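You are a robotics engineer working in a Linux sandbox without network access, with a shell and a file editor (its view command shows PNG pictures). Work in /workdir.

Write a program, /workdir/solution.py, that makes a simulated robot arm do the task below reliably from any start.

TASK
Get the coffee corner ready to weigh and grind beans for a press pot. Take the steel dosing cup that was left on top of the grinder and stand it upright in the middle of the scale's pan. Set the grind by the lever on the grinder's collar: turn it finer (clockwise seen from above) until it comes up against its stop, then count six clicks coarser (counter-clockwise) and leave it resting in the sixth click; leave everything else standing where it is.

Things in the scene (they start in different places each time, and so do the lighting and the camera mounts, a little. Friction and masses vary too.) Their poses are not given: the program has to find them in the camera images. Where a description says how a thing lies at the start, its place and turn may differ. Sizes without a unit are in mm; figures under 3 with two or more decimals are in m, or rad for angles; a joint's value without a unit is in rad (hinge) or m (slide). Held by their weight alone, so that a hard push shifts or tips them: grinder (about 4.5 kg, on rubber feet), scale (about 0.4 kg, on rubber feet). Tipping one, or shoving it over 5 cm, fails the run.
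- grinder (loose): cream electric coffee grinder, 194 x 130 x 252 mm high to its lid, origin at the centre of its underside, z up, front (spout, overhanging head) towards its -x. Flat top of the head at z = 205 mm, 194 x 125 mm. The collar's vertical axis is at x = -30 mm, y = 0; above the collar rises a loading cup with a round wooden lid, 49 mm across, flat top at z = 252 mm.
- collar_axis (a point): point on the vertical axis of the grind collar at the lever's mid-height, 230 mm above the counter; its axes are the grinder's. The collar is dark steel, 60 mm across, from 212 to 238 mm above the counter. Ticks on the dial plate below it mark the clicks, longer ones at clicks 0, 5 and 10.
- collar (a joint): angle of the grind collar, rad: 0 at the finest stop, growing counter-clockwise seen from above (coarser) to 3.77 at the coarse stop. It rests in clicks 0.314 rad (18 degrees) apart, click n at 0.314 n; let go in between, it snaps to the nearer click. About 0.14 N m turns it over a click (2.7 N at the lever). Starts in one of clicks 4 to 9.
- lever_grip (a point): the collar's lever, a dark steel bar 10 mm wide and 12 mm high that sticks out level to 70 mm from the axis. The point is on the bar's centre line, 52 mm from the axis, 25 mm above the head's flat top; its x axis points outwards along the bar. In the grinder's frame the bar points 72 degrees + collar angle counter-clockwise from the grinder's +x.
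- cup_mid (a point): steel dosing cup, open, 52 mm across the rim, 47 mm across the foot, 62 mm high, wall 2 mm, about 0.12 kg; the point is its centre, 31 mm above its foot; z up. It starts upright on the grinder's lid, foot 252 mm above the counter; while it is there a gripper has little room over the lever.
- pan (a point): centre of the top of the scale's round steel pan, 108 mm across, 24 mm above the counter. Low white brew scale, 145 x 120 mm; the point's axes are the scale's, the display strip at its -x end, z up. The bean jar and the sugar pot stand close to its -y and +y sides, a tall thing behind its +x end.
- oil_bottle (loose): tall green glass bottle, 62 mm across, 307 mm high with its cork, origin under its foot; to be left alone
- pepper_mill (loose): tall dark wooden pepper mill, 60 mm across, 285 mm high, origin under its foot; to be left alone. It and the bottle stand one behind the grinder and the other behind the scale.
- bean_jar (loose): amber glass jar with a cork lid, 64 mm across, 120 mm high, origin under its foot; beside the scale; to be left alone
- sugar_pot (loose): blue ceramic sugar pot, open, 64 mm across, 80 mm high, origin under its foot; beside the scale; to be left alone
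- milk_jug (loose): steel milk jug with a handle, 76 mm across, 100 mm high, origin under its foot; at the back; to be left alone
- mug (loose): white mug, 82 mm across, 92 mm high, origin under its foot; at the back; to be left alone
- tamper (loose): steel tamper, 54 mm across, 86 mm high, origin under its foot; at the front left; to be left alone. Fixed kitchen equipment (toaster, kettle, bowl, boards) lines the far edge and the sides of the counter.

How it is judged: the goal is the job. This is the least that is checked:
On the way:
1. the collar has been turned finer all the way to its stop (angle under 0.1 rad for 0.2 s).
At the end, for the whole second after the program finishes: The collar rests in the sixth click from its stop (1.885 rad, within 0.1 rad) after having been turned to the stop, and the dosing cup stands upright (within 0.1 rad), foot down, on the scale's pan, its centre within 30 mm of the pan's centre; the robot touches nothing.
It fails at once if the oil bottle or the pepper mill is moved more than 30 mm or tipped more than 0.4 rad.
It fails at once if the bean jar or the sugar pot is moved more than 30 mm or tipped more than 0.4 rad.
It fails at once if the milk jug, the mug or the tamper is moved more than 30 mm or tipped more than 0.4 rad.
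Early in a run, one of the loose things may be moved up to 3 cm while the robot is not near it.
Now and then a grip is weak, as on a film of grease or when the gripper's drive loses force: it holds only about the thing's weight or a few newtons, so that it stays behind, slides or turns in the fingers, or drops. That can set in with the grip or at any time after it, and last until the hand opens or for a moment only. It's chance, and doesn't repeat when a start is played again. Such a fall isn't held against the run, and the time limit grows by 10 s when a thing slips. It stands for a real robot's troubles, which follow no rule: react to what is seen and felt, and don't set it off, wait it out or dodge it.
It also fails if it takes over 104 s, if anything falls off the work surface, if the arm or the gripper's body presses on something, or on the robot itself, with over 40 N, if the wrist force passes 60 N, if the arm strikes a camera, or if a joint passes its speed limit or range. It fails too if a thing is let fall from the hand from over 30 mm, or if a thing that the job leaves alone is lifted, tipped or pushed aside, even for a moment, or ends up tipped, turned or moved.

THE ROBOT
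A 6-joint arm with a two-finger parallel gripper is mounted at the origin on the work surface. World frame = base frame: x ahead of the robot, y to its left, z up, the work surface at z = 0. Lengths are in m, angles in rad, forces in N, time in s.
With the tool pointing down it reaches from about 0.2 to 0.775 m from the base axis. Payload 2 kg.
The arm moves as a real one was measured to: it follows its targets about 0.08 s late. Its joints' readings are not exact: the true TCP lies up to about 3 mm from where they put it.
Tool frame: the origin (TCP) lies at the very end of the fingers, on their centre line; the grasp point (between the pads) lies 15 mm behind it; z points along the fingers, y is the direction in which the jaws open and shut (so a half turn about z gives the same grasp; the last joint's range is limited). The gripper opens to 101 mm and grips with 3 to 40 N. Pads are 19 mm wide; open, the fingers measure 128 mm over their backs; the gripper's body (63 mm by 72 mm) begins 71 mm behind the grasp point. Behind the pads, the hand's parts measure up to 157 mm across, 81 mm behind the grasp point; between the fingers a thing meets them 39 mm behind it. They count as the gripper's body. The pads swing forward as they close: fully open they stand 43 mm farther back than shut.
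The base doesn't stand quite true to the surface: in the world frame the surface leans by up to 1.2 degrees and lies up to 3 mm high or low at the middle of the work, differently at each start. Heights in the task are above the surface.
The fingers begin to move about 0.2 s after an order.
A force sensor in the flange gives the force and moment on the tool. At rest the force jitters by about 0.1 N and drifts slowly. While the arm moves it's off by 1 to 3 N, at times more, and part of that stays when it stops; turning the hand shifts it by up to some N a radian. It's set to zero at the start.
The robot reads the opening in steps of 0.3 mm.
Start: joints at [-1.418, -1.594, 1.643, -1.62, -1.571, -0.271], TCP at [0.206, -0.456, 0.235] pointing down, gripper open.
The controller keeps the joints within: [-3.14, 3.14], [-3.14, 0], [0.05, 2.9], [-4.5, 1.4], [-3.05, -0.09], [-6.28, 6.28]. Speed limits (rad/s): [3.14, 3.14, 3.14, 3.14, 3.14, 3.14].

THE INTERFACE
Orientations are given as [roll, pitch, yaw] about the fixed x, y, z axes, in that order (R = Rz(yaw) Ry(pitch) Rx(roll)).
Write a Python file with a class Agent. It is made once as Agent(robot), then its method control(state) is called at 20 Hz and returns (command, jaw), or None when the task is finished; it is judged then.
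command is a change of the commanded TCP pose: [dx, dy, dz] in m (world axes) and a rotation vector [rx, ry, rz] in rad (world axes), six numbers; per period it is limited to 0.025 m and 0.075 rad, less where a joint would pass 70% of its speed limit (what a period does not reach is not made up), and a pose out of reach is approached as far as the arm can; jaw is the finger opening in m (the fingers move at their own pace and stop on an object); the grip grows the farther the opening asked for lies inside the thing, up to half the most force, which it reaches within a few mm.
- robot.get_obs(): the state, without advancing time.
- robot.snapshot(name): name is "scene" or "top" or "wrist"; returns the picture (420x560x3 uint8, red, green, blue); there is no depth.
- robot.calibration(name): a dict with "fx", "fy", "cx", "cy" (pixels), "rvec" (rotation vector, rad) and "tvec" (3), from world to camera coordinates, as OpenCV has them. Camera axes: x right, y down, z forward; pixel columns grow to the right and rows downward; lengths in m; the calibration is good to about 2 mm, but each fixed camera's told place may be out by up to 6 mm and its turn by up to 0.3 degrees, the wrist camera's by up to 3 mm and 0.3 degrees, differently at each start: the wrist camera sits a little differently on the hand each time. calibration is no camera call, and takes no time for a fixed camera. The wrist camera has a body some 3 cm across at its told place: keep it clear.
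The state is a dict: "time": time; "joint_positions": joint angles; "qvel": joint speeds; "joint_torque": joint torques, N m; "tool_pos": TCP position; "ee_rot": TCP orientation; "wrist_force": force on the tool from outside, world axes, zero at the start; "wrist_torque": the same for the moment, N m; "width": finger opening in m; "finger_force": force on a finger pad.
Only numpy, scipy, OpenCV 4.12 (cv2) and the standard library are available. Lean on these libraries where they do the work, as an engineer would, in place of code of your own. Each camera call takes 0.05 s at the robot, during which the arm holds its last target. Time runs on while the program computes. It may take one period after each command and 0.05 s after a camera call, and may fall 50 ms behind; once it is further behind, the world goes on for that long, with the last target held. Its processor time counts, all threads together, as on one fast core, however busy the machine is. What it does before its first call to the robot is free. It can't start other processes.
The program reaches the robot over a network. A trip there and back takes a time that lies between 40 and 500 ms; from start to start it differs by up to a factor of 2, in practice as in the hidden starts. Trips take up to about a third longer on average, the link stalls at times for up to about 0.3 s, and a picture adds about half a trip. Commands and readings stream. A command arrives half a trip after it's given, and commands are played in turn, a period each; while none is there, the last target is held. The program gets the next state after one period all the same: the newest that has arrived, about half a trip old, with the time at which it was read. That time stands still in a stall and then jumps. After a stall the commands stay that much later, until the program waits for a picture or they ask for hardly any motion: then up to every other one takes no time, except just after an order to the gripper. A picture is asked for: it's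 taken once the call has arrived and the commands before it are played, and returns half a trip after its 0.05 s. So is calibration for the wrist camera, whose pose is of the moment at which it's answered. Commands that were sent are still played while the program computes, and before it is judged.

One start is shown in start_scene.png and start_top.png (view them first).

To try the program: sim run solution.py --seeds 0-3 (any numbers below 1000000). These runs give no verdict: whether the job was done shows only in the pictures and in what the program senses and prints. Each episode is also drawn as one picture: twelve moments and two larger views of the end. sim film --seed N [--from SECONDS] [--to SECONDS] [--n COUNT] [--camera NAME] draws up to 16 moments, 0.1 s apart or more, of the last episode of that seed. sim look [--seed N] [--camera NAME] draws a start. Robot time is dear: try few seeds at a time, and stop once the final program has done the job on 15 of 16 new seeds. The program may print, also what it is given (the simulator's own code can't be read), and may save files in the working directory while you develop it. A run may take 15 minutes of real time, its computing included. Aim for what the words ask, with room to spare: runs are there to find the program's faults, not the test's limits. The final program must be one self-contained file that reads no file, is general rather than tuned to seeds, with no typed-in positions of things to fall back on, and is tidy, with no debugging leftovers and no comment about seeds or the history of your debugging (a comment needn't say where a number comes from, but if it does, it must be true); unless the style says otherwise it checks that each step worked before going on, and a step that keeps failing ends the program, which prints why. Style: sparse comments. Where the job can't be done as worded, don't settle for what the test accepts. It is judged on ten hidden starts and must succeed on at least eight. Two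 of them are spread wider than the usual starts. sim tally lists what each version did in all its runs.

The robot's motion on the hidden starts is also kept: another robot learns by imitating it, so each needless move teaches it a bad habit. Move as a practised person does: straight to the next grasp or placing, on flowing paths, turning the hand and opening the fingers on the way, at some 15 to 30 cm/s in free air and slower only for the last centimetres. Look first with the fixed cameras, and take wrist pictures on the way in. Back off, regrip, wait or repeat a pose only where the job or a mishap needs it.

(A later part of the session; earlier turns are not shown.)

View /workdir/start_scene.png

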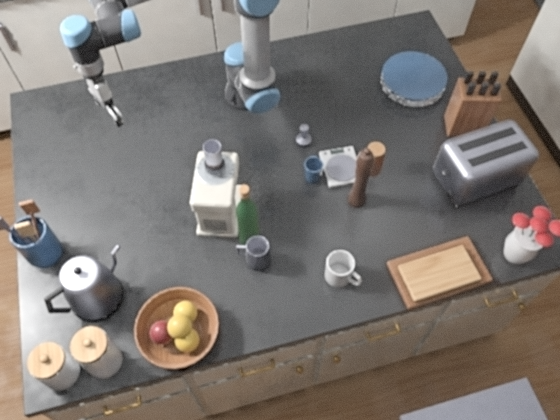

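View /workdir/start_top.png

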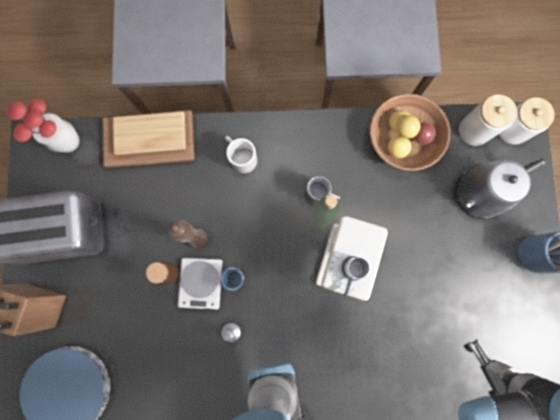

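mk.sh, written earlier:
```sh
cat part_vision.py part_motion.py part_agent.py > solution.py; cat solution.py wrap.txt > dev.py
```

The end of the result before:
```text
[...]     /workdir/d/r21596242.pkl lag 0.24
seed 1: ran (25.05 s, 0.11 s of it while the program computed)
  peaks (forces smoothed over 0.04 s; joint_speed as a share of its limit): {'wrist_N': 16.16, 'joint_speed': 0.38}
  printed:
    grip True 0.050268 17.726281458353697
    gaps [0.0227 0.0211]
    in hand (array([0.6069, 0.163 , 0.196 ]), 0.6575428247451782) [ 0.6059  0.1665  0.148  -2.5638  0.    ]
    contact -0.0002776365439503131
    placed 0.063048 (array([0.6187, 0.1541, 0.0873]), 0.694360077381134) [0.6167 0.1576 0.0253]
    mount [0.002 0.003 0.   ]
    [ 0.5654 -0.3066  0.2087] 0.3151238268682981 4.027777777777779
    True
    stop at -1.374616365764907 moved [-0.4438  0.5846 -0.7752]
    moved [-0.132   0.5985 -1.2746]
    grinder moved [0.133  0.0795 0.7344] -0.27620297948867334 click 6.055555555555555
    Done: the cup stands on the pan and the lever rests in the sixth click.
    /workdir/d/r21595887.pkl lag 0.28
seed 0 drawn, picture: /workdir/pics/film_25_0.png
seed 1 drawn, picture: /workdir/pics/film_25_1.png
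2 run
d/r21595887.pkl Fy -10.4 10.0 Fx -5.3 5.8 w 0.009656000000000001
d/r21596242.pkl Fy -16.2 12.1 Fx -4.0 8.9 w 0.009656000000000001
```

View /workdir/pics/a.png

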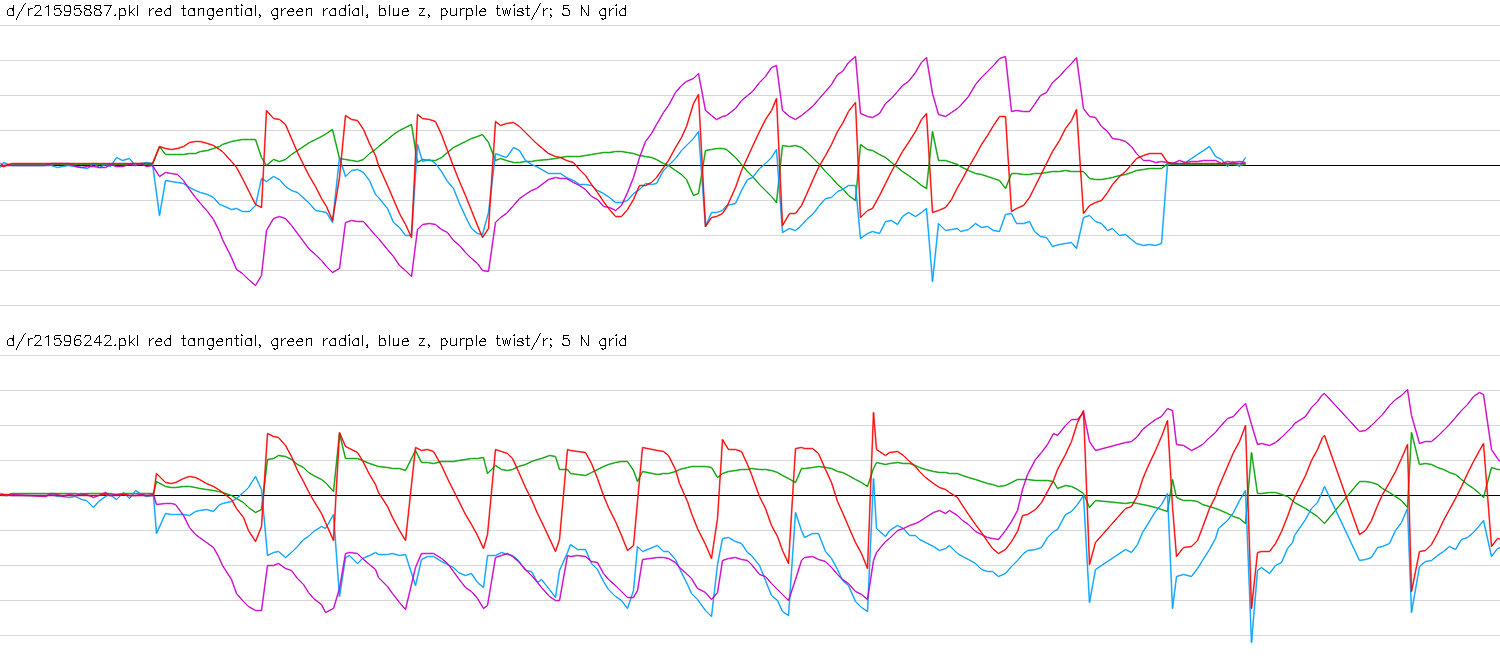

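```bash
cd /workdir; python3 - <<'E'
s=open('part_vision.py').read()
s=s.replace("from collections import deque\n\n","from collections import namedtuple\n\n")
s=s.replace("from scipy.ndimage import gaussian_filter1d\n","from scipy.ndimage import gaussian_filter1d\nfrom scipy.optimize import minimize\n")
s=s.replace("GRIP_RADIUS = 0.056\n","")
s=s.replace("CUP_OPENING, RELEASE_OPENING, LEVER_OPENING = 0.076, 0.063, 0.030\n",'''CUP_OPENING, RELEASE_OPENING, LEVER_OPENING = 0.076, 0.063, 0.030
CUP_GRIP, LEVER_GRIP = 0.030, 0.006
GRIP_RADIUS = 0.058
TURN_RATE = 0.5
TWIST_LEAD = 0.16
TRIES = 4
''')
s=s.replace('''class Failure(Exception):''','''# The axis points from the foot to the rim.
Cup = namedtuple("Cup", "centre axis")


class Failure(Exception):''')
s=s.replace('''def find_rim(view''','''def edge_field(grey, faint):
    """Edge directions as doubled angles, with strengths that level off at 1."""
    grey = cv2.GaussianBlur(grey, (0, 0), 1)
    slope = cv2.Sobel(grey, -1, 1, 0) + 1j * cv2.Sobel(grey, -1, 0, 1)
    return slope ** 2 / (abs(slope) ** 2 + faint ** 2)


def find_rim(view''')
s=s.replace('''    plan = cv2.GaussianBlur(view.plan(view.grey, centre[2], corner, size, step), (0, 0), 1)
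    slope = cv2.Sobel(plan, -1, 1, 0) + 1j * cv2.Sobel(plan, -1, 0, 1)
    edges = slope ** 2 / (abs(slope) ** 2 + 30 ** 2)
''','''    edges = edge_field(view.plan(view.grey, centre[2], corner, size, step), 30)
''')
s=s.replace('''def find_mount_error''','''def resting_cup(floor, axis):
    return Cup(floor + up(CUP_HEIGHT / 2 if abs(axis[2]) > 0.5 else (CUP_RADIUS + FOOT_RADIUS) / 2), axis)


def cup_outline(view, cup):
    """Points on the cup's visible edges, each with a weight turned by twice its normal's angle."""
    sight = view.pos - cup.centre
    near = sight - (sight @ cup.axis) * cup.axis
    near /= np.linalg.norm(near)
    side = np.cross(cup.axis, near)
    curves, ends = [], []
    for sign, radius in ((1, CUP_RADIUS), (-1, FOOT_RADIUS)):
        middle = cup.centre + sign * CUP_HEIGHT / 2 * cup.axis
        arc = np.linspace(-np.pi, np.pi, 33)[:, None]
        if sign * (view.pos - middle) @ cup.axis < 0:
            arc = arc[8:25]
        curves.append(middle + (radius - 0.0004) * (np.cos(arc) * near + np.sin(arc) * side))
        ends.append([middle + s * (radius - 0.0002) * side for s in (-1, 1)])
    curves += [np.linspace(a, b, 14) for a, b in zip(*ends)]
    points = np.concatenate([(c[1:] + c[:-1]) / 2 for c in curves])
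    steps = np.concatenate([np.diff(view.project(c), axis=0) for c in curves]) @ [1, 1j]
    weights = -steps ** 2 / abs(steps) / abs(steps).sum()
    return points, np.c_[weights.real, weights.imag]


def find_cup(view, floor, reach):
    """A cup that stands, lies or is upside down within reach of floor, and its clearness."""
    edges = edge_field(view.grey, 25)
    sharp = np.dstack([edges.real, edges.imag]).astype(np.float32)
    soft = cv2.GaussianBlur(sharp, (0, 0), 2)
    span = np.arange(-reach, reach + 0.001, 0.004)
    shifts = np.stack(np.meshgrid(span, span, [0.0]), -1).reshape(-1, 1, 3)

    def cup_for(kind, x, y, z, heading):
        axis = up(kind) if kind else unit(heading) + up(0.04)
        return resting_cup(floor + (x, y, z), axis / np.linalg.norm(axis))

    def misfit(values, kind):
        points, weights = cup_outline(view, cup_for(kind, *(values * scales)))
        return 0.0004 * values[2] ** 2 - np.sum(view.sample(sharp, points) * weights)

    scales = np.array([0.001, 0.001, 0.001, 0.03])
    starts = []
    for kind, heading in [(1, 0), (-1, 0)] + [(0, h) for h in np.arange(24) * np.pi / 12]:
        points, weights = cup_outline(view, cup_for(kind, 0, 0, 0, heading))
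        scores = np.einsum("ijk,jk->i", view.sample(soft, points + shifts), weights)
        starts.append((scores.max(), kind, np.r_[shifts[np.argmax(scores), 0], heading] / scales))
    lying = sorted(starts[2:], key=lambda start: -start[0])[:2]
    reversed_ = [(score, 0, values + [0, 0, 0, np.pi / scales[3]]) for score, _, values in lying]
    fits = []
    for _, kind, values in starts[:2] + lying + reversed_:
        simplex = values + np.r_[np.zeros((1, 4)), 2 * np.eye(4)]
        fit = minimize(misfit, values, (kind,), "Nelder-Mead", options={"initial_simplex": simplex, "maxfev": 70})
        fits.append((cup_for(kind, *(fit.x * scales)), -fit.fun))
    return max(fits, key=lambda fit: fit[1])


def detail(image):
    """What stands out from its surroundings, without the broad play of light and shadow."""
    grey = cv2.cvtColor(image, cv2.COLOR_RGB2GRAY)
    return np.log((cv2.GaussianBlur(grey, (0, 0), 0.8) + 20.0) / (cv2.medianBlur(grey, 31) + 20.0)).astype(np.float32)


def change(before, after, ignored):
    """How much each part of a picture has changed, leaving out the ignored spheres."""
    amount = np.clip(abs(detail(after.image) - detail(before.image)) - 0.05, 0, 0.25)
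    centres, radii = ignored[:, :3], ignored[:, 3]
    sizes = radii * after.matrix[0, 0] / ((centres - after.pos) @ after.rot[:, 2])
    for pixel, size in zip(after.project(centres), sizes):
        cv2.circle(amount, pixel.round().astype(int), int(size), 0, -1)
    return cv2.GaussianBlur(amount, (0, 0), 4)


def find_mount_error''')
open('part_vision.py','w').write(s)

s=open('part_motion.py').read()
s=s.replace('''def attitude(pose)''','''def backed(pose, distance):
    """The pose drawn back along the fingers."""
    return pose - np.r_[attitude(pose).apply(up(distance)), 0, 0]


def attitude(pose)''')
a=s.index('def clearance');b=s.index('def route')
s=s[:a]+'''def distance_aside(points, blocks):
    x, y, _, radius, half_x, half_y, heading = np.array(blocks).T
    local = (points[..., :1] - x + 1j * (points[..., 1:2] - y)) * np.exp(-1j * heading)
    return np.hypot(np.maximum(abs(local.real) - half_x, 0), np.maximum(abs(local.imag) - half_y, 0)) - radius


def robot_spheres(poses, spheres):
    tools = attitude(poses).as_matrix()
    arm, arm_radii, spare = arm_spheres(poses[:, :3], tools[:, :, 2])
    hand = poses[:, None, :3] + spheres[:, :3] @ tools.transpose(0, 2, 1)
    return np.concatenate([hand, arm], axis=1), np.r_[spheres[:, 3], arm_radii], spare


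def clearance(poses, spheres, blocks):
    """The least gap to any block for each pose; negative also where the arm cannot reach."""
    centres, radii, spare = robot_spheres(poses, spheres)
    aside, above = distance_aside(centres, blocks), centres[..., 2:] - np.array(blocks)[:, 2]
    gaps = np.hypot(np.maximum(aside, 0), np.maximum(above, 0)) + np.minimum(np.maximum(aside, above), 0)
    gaps = (gaps.min(axis=2) - radii).min(axis=1)
    return np.where(spare < 0, np.minimum(gaps, spare), gaps)


def approach_clearance(poses, spheres, blocks):
    return np.min([clearance(backed(poses, d), spheres, blocks) for d in (0, 0.035, 0.07)], axis=0)


'''+s[b:]
s=s.replace('''    return pose - np.r_[attitude(pose).apply(up(distance)), 0, 0]''','''    pose = pose.copy()
    pose[..., :3] -= attitude(pose).apply(up(distance))
    return pose''')
open('part_motion.py','w').write(s)

s=open('part_agent.py').read()
s=s[:s.index('    def blocks(self)')]
s=s.replace('''        self.mount_error = np.zeros(3)
''','''        self.commanded = attitude(self.pose)
        self.mount_error = np.zeros(3)
        self.collar = None
        self.clutter = []
''')
s=s.replace('''        turn = (attitude(target) * attitude(self.pose).inv()).as_rotvec()
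        command = np.r_[target[:3] - self.pose[:3], turn]
        self.pose = target
''','''        command = np.r_[target[:3] - self.pose[:3], (attitude(target) * self.commanded.inv()).as_rotvec()]
        self.pose, self.commanded = target, attitude(target)
''')
s=s.replace('''        tool = self.tool()
        place =''','''        tool = self.tool()
        if abs(self.state["qvel"]).max() < 0.02 and np.linalg.norm(self.state["tool_pos"] - self.pose[:3]) > 0.003:
            # The controller has dropped some of the motion.
            self.pose = pose_at(self.state["tool_pos"], *self.pose[3:])
            self.commanded = Rotation.from_matrix(tool)
        place =''')
a=s.index('        grinder, self.grinder_heading, seen');b=s.index('        masks = [colour')
s=s[:a]+'''        grinder, self.grinder_heading, contrast = find_box(views[0], grinder_pattern, HEAD_Z)
        if contrast < 35:
            raise Failure("the grinder is not in the top picture")
        self.dial = grinder + AXIS_X * unit(self.grinder_heading) + up(DIAL_Z - HEAD_Z)
        self.see_scale_and_bystanders(views)

        # Wind the last joint the way that leaves it room for the swing to the stop.
        last_joint = np.arctan2(self.dial[1], self.dial[0]) - self.grinder_heading - STOP_BEARING
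        self.winding = -2 * np.pi if last_joint < 0.05 else 0.0

    def see_scale_and_bystanders(self, views):
        scale, self.scale_heading, contrast = find_box(views[0], scale_pattern, SCALE_Z)
        if contrast < 35:
            raise Failure("the scale is not in the top picture")
        self.pan = scale + PAN_X * unit(self.scale_heading) + up(PAN_Z - SCALE_Z)
        grinder = self.dial - AXIS_X * unit(self.grinder_heading)
'''+s[b:s.index('        # Wind the last')]
s=s.replace('''        self.lag = 1.2''','''        # Time from a command to the reading that shows its effect.
        self.lag = 1.2''')
s+='''    def see_dial(self, view):
        found = find_dial(view, self.dial, self.grinder_heading)
        if found is not None:
            self.dial, self.grinder_heading = found
            self.collar = find_collar_angle(view, self.dial, self.grinder_heading)
        return found is not None

    def counter_height(self):
        return self.dial[2] - DIAL_Z

    def supports(self):
        """The things a cup can rest on: scale, grinder and lid."""
        grinder = self.dial - AXIS_X * unit(self.grinder_heading)
        scale = self.pan - PAN_X * unit(self.scale_heading)
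        return [block(scale, self.pan[2], 0.005, (0.068, 0.055), self.scale_heading),
                block(grinder, self.dial[2], 0.005, (0.092, 0.06), self.grinder_heading),
                block(self.dial, self.counter_height() + LID_Z, 0.03)]

    def blocks(self):
        blocks = [*self.supports(), *self.bystanders, *self.clutter, block(np.zeros(2), 0.25, 0.09)]
        if self.collar is not None:
            bearing = self.grinder_heading + STOP_BEARING + self.collar
            top = self.counter_height() + LEVER_Z + 0.006
            blocks.append(block(self.dial + 0.035 * unit(bearing), top, 0.005, (0.03, 0), bearing))
        return blocks

    def floor_under(self, points):
        supports = np.array(self.supports())
        heights = np.where(distance_aside(points, supports) < 0, supports[:, 2], self.counter_height())
        return np.concatenate([points[..., :2], heights.max(axis=-1, keepdims=True)], axis=-1)

    # Moving

    def facing(self, bearing):
        """The yaw that puts the wrist camera towards this bearing."""
        return bearing + self.winding

    def yaws_round(self, place, count):
        return self.facing(np.arctan2(place[1], place[0]) + np.pi) + np.linspace(-2.9, 2.9, count)

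    def follow(self, path, speed=0.28, grip=None, halt=None):
        """Run along the path and order the grip just before its end. False if halt() cut it short."""
        poses = timed(path, speed)
        for k, pose in enumerate(poses):
            if halt and halt():
                ticks = k - 1 + np.cumsum([0.8, 0.6, 0.4, 0.2, 0])
                yield from np.stack([np.interp(ticks, range(len(poses)), c) for c in poses.T], axis=1)
                return False
            if grip is not None and k >= len(poses) - 5:
                self.jaw = grip
            yield pose
        return True

    def travel(self, arrive, opening, rise=0.0, avoid=()):
        """Move the empty hand, drawn back by rise first, and set the fingers once they are free."""
        start = self.pose
        leave = [start, backed(start, rise / 2), backed(start, rise)] if rise else [start]
        path = route(leave, arrive, hand_spheres(max(opening, self.jaw)), [*self.blocks(), *avoid])
        poses = timed(path, 0.28)
        for k, pose in enumerate(poses):
            if np.linalg.norm(pose[:3] - start[:3]) >= 0.6 * rise or k == len(poses) - 1:
                self.jaw = opening
            yield pose

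    def descend(self, goal, **options):
        height = self.pose[2] - goal[2]
        path = spline([self.pose, raised(goal, 0.75 * height), raised(goal, 0.4 * height), goal])
        return (yield from self.follow(path, 0.16, **options))

    def hold(self, seconds):
        for _ in range(round(seconds / DT)):
            yield self.pose

    def wait_for(self, condition, seconds):
        for _ in range(round((seconds + 1.5 * self.lag) / DT)):
            if condition():
                break
            yield self.pose
        return condition()

    def creep(self):
        """Travel per period when feeling for a contact: little is added while the news is under way."""
        return 0.0012 / self.lag * DT

    def gripped(self, least, most):
        """Wait for the fingers to close on a thing this wide; take a weak grip afresh."""
        def fits():
            return least < self.state["width"] < most

        def firm():
            return fits() and self.state["finger_force"] > 10

        for _ in range(2):
            yield from self.wait_for(lambda: firm() or self.state["width"] < least, 0.8)
            if firm() or not fits():
                break
            print("The grip is weak: gripping again.")
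            grip, self.jaw = self.jaw, most + 0.008
            yield from self.wait_for(lambda: self.state["width"] > most + 0.004, 0.8)
            self.jaw = grip
            yield from self.wait_for(firm, 0.8)
        return firm()

    # The cup

    def move_cup(self):
        cup = yield from self.cup_on_lid(0.0)
        for _ in range(2 * TRIES):
            if cup is None:
                cup = yield from self.search_for_cup()
            if cup.axis[2] > 0.9 and np.linalg.norm(cup.centre - up(CUP_HEIGHT / 2) - self.pan) < 0.012:
                return
            cup = yield from self.transfer(cup)
        raise Failure("the cup could not be stood on the pan")

    def cup_on_lid(self, rise):
        rim = self.dial + up(LID_Z - DIAL_Z + CUP_HEIGHT)
        hover = pose_at(rim + up(0.025), self.facing(self.grinder_heading + np.pi))
        hover[:2] *= min(1, 0.67 / np.linalg.norm(hover[:2]))
        arrive = [hover] if np.linalg.norm(hover[:2] - self.pose[:2]) < 0.1 else [raised(hover, 0.03), hover]
        yield from self.travel(arrive, CUP_OPENING, rise, [block(rim, rim[2], CUP_RADIUS)])
        view = self.wrist_view()
        if not self.see_dial(view):
            yield from self.dial_from_higher_up()
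            view = self.wrist_view()
        rim, clearness = find_rim(view, self.dial + up(LID_Z - DIAL_Z + CUP_HEIGHT), 0.022)
        return Cup(rim - up(CUP_HEIGHT / 2), up(1)) if clearness > 0.42 else None

    def dial_from_higher_up(self):
        for shift in (0.0, 0.4, -0.4):
            hover = pose_at(self.dial + up(0.16), self.facing(self.grinder_heading + np.pi + shift))
            hover[:2] *= min(1, 0.65 / np.linalg.norm(hover[:2]))
            yield from self.travel([hover], self.jaw)
            if self.see_dial(self.wrist_view()):
                return
        raise Failure("the ticks on the grinder's dial cannot be made out")

    def transfer(self, cup):
        """Take an upright cup to the pan, or give a fallen one a quarter turn. Returns it if seen again."""
        upright = cup.axis[2] > 0.9
        on_lid = cup.centre[2] > self.counter_height() + LID_Z
        pick, place, goal = self.plan_to_pan(cup) if upright else self.plan_quarter_turn(cup)
        self.jaw = CUP_OPENING
        if np.linalg.norm(pick[:2] - self.pose[:2]) < 0.07 and abs(pick - self.pose)[3:].max() < 0.3:
            yield from self.descend(pick, grip=CUP_GRIP)
        else:
            path = route([self.pose], [backed(pick, 0.11), backed(pick, 0.06), pick],
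                         hand_spheres(CUP_OPENING), self.blocks())
            yield from self.follow(path, 0.2, grip=CUP_GRIP)
        if not (yield from self.gripped(0.043, 0.056)):
            print("The cup is not in the fingers.")
            self.jaw = CUP_OPENING
            yield from self.hold(0.5)
            return (yield from self.cup_on_lid(0.05) if on_lid else self.look_at(self.floor_under(cup.centre), 0.08))

        held = attitude(pick).inv().apply([cup.centre + d * cup.axis - pick[:3] for d in (-0.009, 0.012)])
        spheres = np.r_[hand_spheres(0.052), np.c_[held, [0.027, 0.027]]]
        hover = raised(place, 0.11 if upright else 0.04)
        path = route([pick, raised(pick, 0.04), raised(pick, 0.07)], [raised(hover, 0.05), hover], spheres, self.blocks())
        if (yield from self.follow(path, halt=self.cup_lost)):
            if upright:
                place, doubt = self.aim_at_pan(held[1] + (held[1] - held[0]) * (CUP_HEIGHT / 2 - 0.012) / 0.021)
            else:
                doubt = 0.004 + 0.02 * np.linalg.norm(place[:2] - pick[:2])
            if (yield from self.set_down(place, doubt)):
                return (yield from self.check_pan() if upright else self.look_at(goal, 0.08))

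        print("The cup has slipped from the fingers.")
        lost_at = self.state["tool_pos"]
        if on_lid and np.linalg.norm(lost_at[:2] - pick[:2]) < 0.06:
            return (yield from self.cup_on_lid(0.0))
        return None

    def cup_lost(self):
        return self.state["width"] < 0.042

    def plan_to_pan(self, cup):
        grasp = cup.centre + up(0.006)
        yaws = np.r_[self.pose[3], self.yaws_round(cup.centre, 21)]
        picks = np.array([backed(pose_at(grasp, yaw, tilt), -0.023) for tilt in (0, 0.35, -0.35) for yaw in yaws])
        gaps = approach_clearance(picks, hand_spheres(CUP_OPENING), self.blocks())
        pick = picks[np.argmax(np.minimum(gaps, 0.015) - 0.002 * abs(picks[:, 3] - self.pose[3]) - 0.02 * abs(picks[:, 4]))]
        if gaps.max() < 0.002:
            raise Failure("there is no room for the hand round the cup")

        # Held askew to the scale, the fingers pass between the jar, the pot and the tall thing.
        grasp = self.pan + up(CUP_HEIGHT / 2 + 0.006)
        yaws = self.facing(self.scale_heading + np.pi) + np.array([-0.9, -0.7, 0.7, 0.9])
        places = np.array([backed(pose_at(grasp, yaw, pick[4]), -0.023) for yaw in yaws])
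        gaps = approach_clearance(places, hand_spheres(RELEASE_OPENING), self.bystanders)
        place = places[np.argmax(np.minimum(gaps, 0.022) - 0.005 * abs(yaws - pick[3]))]
        return pick, place, self.pan

    def aim_at_pan(self, rim_in_hand):
        """Look at the pan and the held cup; the pose that sets it down, and the doubt about its height."""
        view = self.wrist_view()
        found = find_pan(view, self.pan, self.scale_heading)
        if found is not None:
            self.pan, self.scale_heading = found
        else:
            self.see_pan_from_afar()
        doubt = 0.002 if found is not None else 0.008

        rim = self.pose[:3] + attitude(self.pose).apply(rim_in_hand)
        ahead = unit(self.pose[3])
        for slide in (0, 0.01, 0.02, 0.03):
            seen, clearness = find_rim(view, rim - up(slide), 0.012)
            if clearness > 0.48:
                # The cup can slide along the pads: follow the line of sight to the jaws' mid-plane.
                seen = view.pos + (seen - view.pos) * ((rim - view.pos) @ ahead) / ((seen - view.pos) @ ahead)
                if abs(seen[2] - rim[2]) > 0.004:
                    print(f"The cup has slid {1000 * (rim[2] - seen[2]):.0f} mm in the fingers.")
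                    doubt += 0.006
                    rim = seen
                break
        else:
            doubt += 0.02
        return self.pose + np.r_[self.pan + up(CUP_HEIGHT) - rim, 0, 0], doubt

    def see_pan_from_afar(self):
        """The scene camera looks past the hand."""
        scale, heading, contrast = find_box(self.fixed_view("scene"), scale_pattern, SCALE_Z, around(self.pan, 0.14))
        pan = scale + PAN_X * unit(heading) + up(PAN_Z - SCALE_Z)
        if contrast < 35 or np.linalg.norm(pan - self.pan) > 0.05:
            raise Failure("the scale's pan cannot be made out")
        self.pan = pan if np.linalg.norm(pan - self.pan) > 0.018 else self.pan

    def set_down(self, place, doubt):
        """Lower the cup until it is borne, and let go."""
        free = self.state["wrist_force"][2]

        def borne():
            near = self.state["tool_pos"][2] < place[2] + doubt + 0.003
            return self.state["wrist_force"][2] - free > (3 if near else 9)

        yield from self.descend(raised(place, doubt), halt=lambda: self.cup_lost() or borne())
        while not borne():
            if self.cup_lost():
                return False
            if self.pose[2] < place[2] - doubt - 0.006:
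                if self.state["finger_force"] > 10 and self.pose[2] < place[2] - doubt - 0.012:
                    print("The cup's landing was not felt.")
                    break
                if self.state["finger_force"] <= 10:
                    break
            yield raised(self.pose, -self.creep())
        self.jaw = RELEASE_OPENING
        yield from self.hold(0.35)
        return True

    def check_pan(self):
        view = self.wrist_view()
        if not (yield from self.wait_for(lambda: self.state["width"] > 0.055, 1.0)):
            raise Failure("the fingers do not let go of the cup")
        rim, clearness = find_rim(view, self.pan + up(CUP_HEIGHT), 0.02)
        if clearness > 0.42 and np.linalg.norm(rim[:2] - self.pan[:2]) < 0.012:
            return Cup(rim - up(CUP_HEIGHT / 2), up(1))
        return (yield from self.look_at(self.pan, 0.09))

    # A fallen cup

    def search_for_cup(self):
        start = self.first_pose
        park = pose_at(0.8 * start[:3] + up(0.19), self.facing(np.arctan2(start[1], start[0]) + np.pi))
        for _ in range(2):
            yield from self.travel([park], CUP_OPENING, 0.06 if self.pose[2] < 0.2 else 0.0)
            views = [self.fixed_view("top"), self.fixed_view("scene")]
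            self.see_scale_and_bystanders(views)
            grid = np.stack(np.meshgrid(np.arange(0.15, 0.85, 0.005), np.arange(-0.55, 0.55, 0.005)), -1)
            self.clutter = self.find_clutter(grid[::4, ::4])

            centres, radii, _ = robot_spheres(np.array([start, park]), hand_spheres(0.1))
            ignored = np.c_[centres.reshape(-1, 3), np.tile(radii, 2) + 0.035]
            ignored = np.r_[ignored, [np.r_[self.dial + up(z), 0.04] for z in (0.05, 0.075, 0.1)]]
            floors = self.floor_under(grid)
            top, scene = (view.sample(change(first, view, ignored), floors + up(0.03))
                          for first, view in zip(self.first_views, views))
            score = np.sqrt(top * scene) + 0.3 * (top + scene)
            for _ in range(3):
                floor = floors[np.unravel_index(np.argmax(score), score.shape)]
                score[np.linalg.norm(grid - floor[:2], axis=-1) < 0.07] = 0
                cup = yield from self.look_at(floor)
                if cup is not None:
                    return cup
            cup = yield from self.cup_on_lid(0.0)
            if cup is not None:
                return cup
        raise Failure("the fallen cup cannot be found")

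    def find_clutter(self, grid):
        """Blocks for the other things on the counter, where both first pictures show something."""
        points = np.dstack([grid, np.full(grid.shape[:2], 0.05)])
        marks = [view.sample(cv2.GaussianBlur(abs(detail(view.image)), (0, 0), 2.5), points) for view in self.first_views]
        known = distance_aside(points, [*self.supports(), *self.bystanders]).min(axis=-1) < 0.035
        mask = ((np.min(marks, axis=0) > 0.11) & ~known).astype(np.uint8)
        outlines, _ = cv2.findContours(mask, cv2.RETR_EXTERNAL, cv2.CHAIN_APPROX_SIMPLE)
        boxes = [cv2.minAreaRect(grid[o[:, 0, 1], o[:, 0, 0]].astype(np.float32)) for o in outlines]
        return [block(centre, 0.10, 0.018, np.array(size) / 2, np.radians(angle)) for centre, size, angle in boxes]

    def look_at(self, floor, rise=0.0):
        """Find the cup with the wrist camera from above this spot."""
        yaws = self.yaws_round(floor, 13)
        hovers = np.array([pose_at(floor + up(z) - back * unit(yaw), yaw)
                           for z in (0.13, 0.2, 0.28, 0.35) for back in (0.02,) for yaw in yaws])
        gaps = clearance(hovers, hand_spheres(CUP_OPENING), self.blocks())
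        eyes = hovers[:, :3] + attitude(hovers).apply(self.camera_place)
        sight = floor + up(0.03) + np.linspace(0.15, 1, 12)[:, None, None] * (eyes - floor - up(0.03))
        blocks = np.array(self.blocks())
        hidden = ((distance_aside(sight, blocks) < 0.02) & (sight[..., 2:] < blocks[:, 2])).any(axis=(0, 2))
        merit = np.minimum(gaps, 0.035) - 0.05 * hovers[:, 2] - 0.003 * abs(hovers[:, 3] - yaws[6]) - 0.02 * hidden
        best = np.argmax(merit)
        if gaps[best] < 0.01:
            return None
        yield from self.travel([hovers[best]], CUP_OPENING, rise, [block(floor, floor[2] + CUP_HEIGHT, 0.03)])
        cup, clearness = find_cup(self.wrist_view(), floor, 0.044)
        return cup if clearness > 0.42 else None

    def plan_quarter_turn(self, cup):
        """A slanted grasp, and a release slanted the other way at a free spot on the counter."""
        lying = abs(cup.axis[2]) < 0.5
        slants = np.radians([20, 30, 40, 50, 60, 70])
        yaws = self.yaws_round(cup.centre, 17)
        if lying:
            heading = np.arctan2(cup.axis[1], cup.axis[0])
            turns = [(yaws[8] + wrap(heading + flip - yaws[8]), sign * slant)
                     for flip, sign in ((0, 1), (np.pi, -1)) for slant in slants]
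            grasp = cup.centre + 0.008 * cup.axis + up(0.004)
        else:
            turns = [(yaw, sign * slant) for yaw in yaws for sign in (1, -1) for slant in slants]
            grasp = cup.centre + up(0.008)
        picks = np.array([backed(pose_at(grasp, *turn), -0.023) for turn in turns])

        blocks = self.blocks()
        counter = [block(np.zeros(2), self.counter_height(), 2.0)]
        hand = hand_spheres(CUP_OPENING)

        def gaps_at(poses):
            return np.minimum(approach_clearance(poses, hand, blocks), 0.004 + clearance(poses, hand[:7], counter))

        spots = cup.centre + np.array([r * unit(a) for r in (0, 0.07, 0.14, 0.21) for a in np.arange(8) * np.pi / 4])
        spots[:, 2] = self.counter_height()
        room = np.minimum(distance_aside(spots, blocks).min(axis=1), 0.13)
        off_centre = np.maximum(abs(np.linalg.norm(spots[:, :2], axis=1) - 0.46) - 0.06, 0)
        spot = spots[np.argmax(room - 0.15 * np.linalg.norm((spots - cup.centre)[:, :2], axis=1) - off_centre)]
        if abs(self.floor_under(cup.centre)[2] - spot[2]) < 0.001:
            spot[2] = cup.centre[2] - resting_cup(np.zeros(3), cup.axis).centre[2]
        centre = resting_cup(spot, up(1) if lying else unit(0)).centre

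        best = -np.inf, None
        pick_merits = np.minimum(gaps_at(picks), 0.025)
        for k in np.argsort(0.001 * abs(picks[:, 3] - yaws[8]) + 0.003 * abs(abs(picks[:, 4]) - 0.7) - pick_merits)[:12]:
            pick = picks[k]
            tilt = pick[4] - np.sign(pick[4]) * np.radians(88)
            places = np.array([pose_at(centre, yaw, tilt) for yaw in np.r_[pick[3], self.yaws_round(spot, 17)]])
            places[:, :3] += attitude(places).apply(attitude(pick).inv().apply(pick[:3] - cup.centre))
            gaps = np.minimum(gaps_at(places), pick_merits[k])
            merits = gaps - 0.002 * abs(places[:, 3] - pick[3]) - 0.004 * abs(abs(tilt) - 0.8)
            if merits.max() > best[0] and gaps[np.argmax(merits)] > 0.003:
                best = merits.max(), (pick, places[np.argmax(merits)], spot)
        if best[1] is None:
            raise Failure("there is no room to pick up the fallen cup")
        return best[1]

    # The lever

    def set_grind(self):
        cup = block(self.pan, self.pan[2] + CUP_HEIGHT, CUP_RADIUS)
        hover = raised(self.lever_pose(WANTED_CLICK * CLICK if self.collar is None else self.collar), 0.055)
        yield from self.travel([raised(hover, 0.02), hover], LEVER_OPENING, 0.10 if self.pose[2] < 0.1 else 0.0, [cup])
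        from_stop = False
        for _ in range(TRIES + 1):
            click = yield from self.read_click()
            if from_stop and click == WANTED_CLICK:
                return
            self.idle = self.wrench()
            angle = click * CLICK
            yield from self.descend(self.lever_pose(angle), grip=LEVER_GRIP)
            holding = yield from self.gripped(0.0075, 0.0125)
            if holding and not from_stop:
                holding = (yield from self.turn(angle, 0.0))
                if holding:
                    angle = yield from self.press_on_stop()
                    from_stop = holding = angle is not None
            if holding:
                holding = yield from self.turn(angle, WANTED_CLICK * CLICK)
            if not holding:
                print("The lever did not follow the hand: letting go to look.")
            self.jaw = LEVER_OPENING
            yield from self.hold(0.25 if holding else 0.6)
            yield from self.follow(spline([self.pose, raised(self.pose, 0.058)]), 0.2)
        raise Failure("the lever could not be set to the sixth click from its stop")

    def read_click(self):
        view = self.wrist_view()
        if abs(self.state["width"] - LEVER_OPENING) < 0.001:
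            error = find_mount_error(view, self.state["tool_pos"], self.tool())
            if error is not None:
                self.mount_error += error
                view.pos = view.pos + self.tool() @ error
        if not self.see_dial(view) or self.collar is None:
            yield from self.dial_from_higher_up()
        if self.collar is None or abs(wrap(self.collar, CLICK)) > 0.08:
            raise Failure("the lever cannot be seen resting in a click")
        return round(self.collar / CLICK)

    def lever_pose(self, angle, lead=0.0):
        bearing = self.grinder_heading + STOP_BEARING + angle
        return pose_at(self.dial + GRIP_RADIUS * unit(bearing) + up(0.012), self.facing(bearing) + lead)

    def wrench(self):
        """Outward, clockwise and downward force on the fingers, and the clockwise twist."""
        tool = self.tool()
        # The moments give the sideways forces with far less drift than the force readings.
        moment = tool.T @ self.state["wrist_torque"]
        return np.array([moment[1] / 0.33, -moment[0] / 0.33, tool[:, 2] @ self.state["wrist_force"], moment[2]])

    def lever_lost(self):
        load = self.wrench() - self.idle
        return not 0.0075 < self.state["width"] < 0.013 or np.hypot(load[0], load[1]) > 28

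    def turn(self, start, end):
        """Swing the lever. The hand twists ahead of it, so that the pads bear the drag as a couple
        and do not rock the grinder."""
        arc = np.outer(np.linspace(start, end, 60), [GRIP_RADIUS, 0, 0, 0, 0])
        angles = timed(arc, TURN_RATE * GRIP_RADIUS, 0.07)[:, 0] / GRIP_RADIUS
        rates = np.gradient(np.r_[start, angles, end], DT)[1:-1]
        for angle, lead in zip(angles, TWIST_LEAD * gaussian_filter1d(rates, 1, mode="constant")):
            if self.lever_lost():
                return False
            if self.fresh:
                # Give way along the bar, and lean on it a little.
                outward, _, downward, _ = self.wrench() - self.idle
                give = np.clip([outward, 0, 0.5 * (downward + 8)], -12, 12)
                self.dial = self.dial + self.tool() @ give * DT / (8000 * (0.6 + 1.5 * self.lag))
            yield self.lever_pose(angle, lead)
        return True

    def press_on_stop(self):
        """Edge on until the stop resists; the hand's angle there, or None."""
        angle = 0.0
        while angle > -0.13 and not self.lever_lost():
            _, clockwise, _, twist = self.wrench() - self.idle
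            arrived = wrap(self.state["ee_rot"][2] - self.grinder_heading - STOP_BEARING) < 0.04
            if arrived and twist + clockwise * GRIP_RADIUS < -0.35:
                yield from self.hold(0.15)
                return angle
            angle -= self.creep() / GRIP_RADIUS
            yield self.lever_pose(angle)
        return None
'''
s=s.replace('''        self.pose = pose_at(self.state["tool_pos"], self.state["ee_rot"][2])''','''        self.pose = self.first_pose = pose_at(self.state["tool_pos"], self.state["ee_rot"][2])''')
open('part_agent.py','w').write(s)

s=open('wrap.txt').read()
s=s.replace('''    def control(s, st):''','''    def see_dial(s, v):
        ok = super().see_dial(v); print('dial', ok, s.dial, '%.2f' % np.degrees(s.grinder_heading), s.collar and round(s.collar / CLICK, 2), 'mount', s.mount_error * 1e3); return ok
    def control(s, st):''')
s=s.replace('''_Base = Agent''','''_Base = Agent
def _spy(n):
    f = globals()[n]
    def g(*a):
        r = f(*a); print(n, r); return r
    globals()[n] = g
for _n in ('find_rim', 'find_cup', 'find_pan'): _spy(_n)''')
open('wrap.txt','w').write(s)
E
cat > drop.txt <<'E'

_B2 = Agent
class Agent(_B2):
    dropped = 0
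    def control(s, st):
        out = super().control(st)
        if out is not None and s.dropped < 9 and (s.dropped or (s.jaw == CUP_GRIP and np.linalg.norm(s.pose[:2] - s.dial[:2]) > DROP_AT)):
            s.dropped += 1
            return out[0], 0.06
        return out
    def set_grind(s):
        return iter(())
E
sh mk.sh; (cat dev.py drop.txt; echo "DROP_AT=0.15") > devdrop.py; sim run dev.py --seeds 2-3;  sim run devdrop.py --seeds 4
```

```text
seed 2: ran (25.8 s, 0.12 s of it while the program computed)
  peaks (forces smoothed over 0.04 s; joint_speed as a share of its limit): {'wrist_N': 19.45, 'joint_speed': 0.41}
  printed:
    dial True [ 0.5394 -0.2861  0.203 ] -13.78 3.97 mount [0. 0. 0.]
    find_rim (array([ 0.5409, -0.2901,  0.31  ]), 0.7568000555038452)
    find_pan (array([0.5638, 0.2603, 0.0258]), np.float64(0.16662212437938284))
    find_rim (array([0.5644, 0.2605, 0.196 ]), 0.5971136093139648)
    find_rim (array([0.5648, 0.2578, 0.0878]), 0.6658973097801208)
    dial True [ 0.5362 -0.2852  0.2039] -14.07 3.94 mount [2.8 0.6 0. ]
    dial True [ 0.5344 -0.2864  0.2044] -12.38 6.0 mount [2.6 0.4 0. ]
    Done: the cup stands on the pan and the lever rests in the sixth click.
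    /workdir/d/r21628408.pkl lag 0.31
seed 3: ran (25.81 s, 0.18 s of it while the program computed)
  peaks (forces smoothed over 0.04 s; joint_speed as a share of its limit): {'wrist_N': 25.73, 'joint_speed': 0.4}
  printed:
    dial True [0.4523 0.1866 0.2051] 18.33 3.97 mount [0. 0. 0.]
    find_rim (array([0.4503, 0.1831, 0.3121]), 0.796538770198822)
    find_pan (array([ 0.5272, -0.2332,  0.02  ]), np.float64(0.1959992309417394))
    find_rim (array([ 0.5266, -0.2381,  0.196 ]), 0.5669703483581543)
    find_rim (array([ 0.5297, -0.2327,  0.082 ]), 0.542130708694458)
    dial True [0.4505 0.1878 0.2055] 18.27 3.97 mount [0.6 1.  0. ]
    dial True [0.4495 0.1843 0.2055] 20.86 6.0 mount [0.6 1.  0. ]
    Done: the cup stands on the pan and the lever rests in the sixth click.
    /workdir/d/r21628307.pkl lag 0.32
seed 2 drawn, picture: /workdir/pics/film_27_2.png
seed 3 drawn, picture: /workdir/pics/film_27_3.png
2 run
seed 4: ran (51.03 s, 0.82 s of it while the program computed)
  peaks (forces smoothed over 0.04 s; joint_speed as a share of its limit): {'wrist_N': 25.75, 'joint_speed': 0.69}
  printed:
    dial True [ 0.5763 -0.2728  0.2095] -4.41 8.0 mount [0. 0. 0.]
    find_rim (array([ 0.5748, -0.2683,  0.3165]), 0.7752240896224976)
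    The cup has slipped from the fingers.
    find_cup (Cup(centre=array([ 0.5217, -0.0226,  0.0276]), axis=array([0.2554, 0.966 , 0.04  ])), np.float64(0.5726269786055587))
    find_cup (Cup(centre=array([ 0.4516, -0.0278,  0.0356]), axis=array([ 0.,  0., -1.])), np.float64(0.8128227144348462))
    find_cup (Cup(centre=array([ 0.4481, -0.0294,  0.0313]), axis=array([0.7288, 0.6836, 0.04  ])), np.float64(0.4587403457113292))
    find_cup (Cup(centre=array([ 0.4465, -0.0301,  0.0379]), axis=array([0., 0., 1.])), np.float64(0.7877964443484669))
    find_pan (array([0.6288, 0.1626, 0.0251]), np.float64(0.18907225558573726))
    find_rim (array([0.6206, 0.1624, 0.196 ]), 0.4874758720397949)
    find_rim (array([0.6303, 0.1596, 0.0871]), 0.518241286277771)
    Done: the cup stands on the pan and the lever rests in the sixth click.
    /workdir/d/r21640604.pkl lag 0.25
seed 4 drawn, picture: /workdir/pics/film_28_4.png
1 run
```

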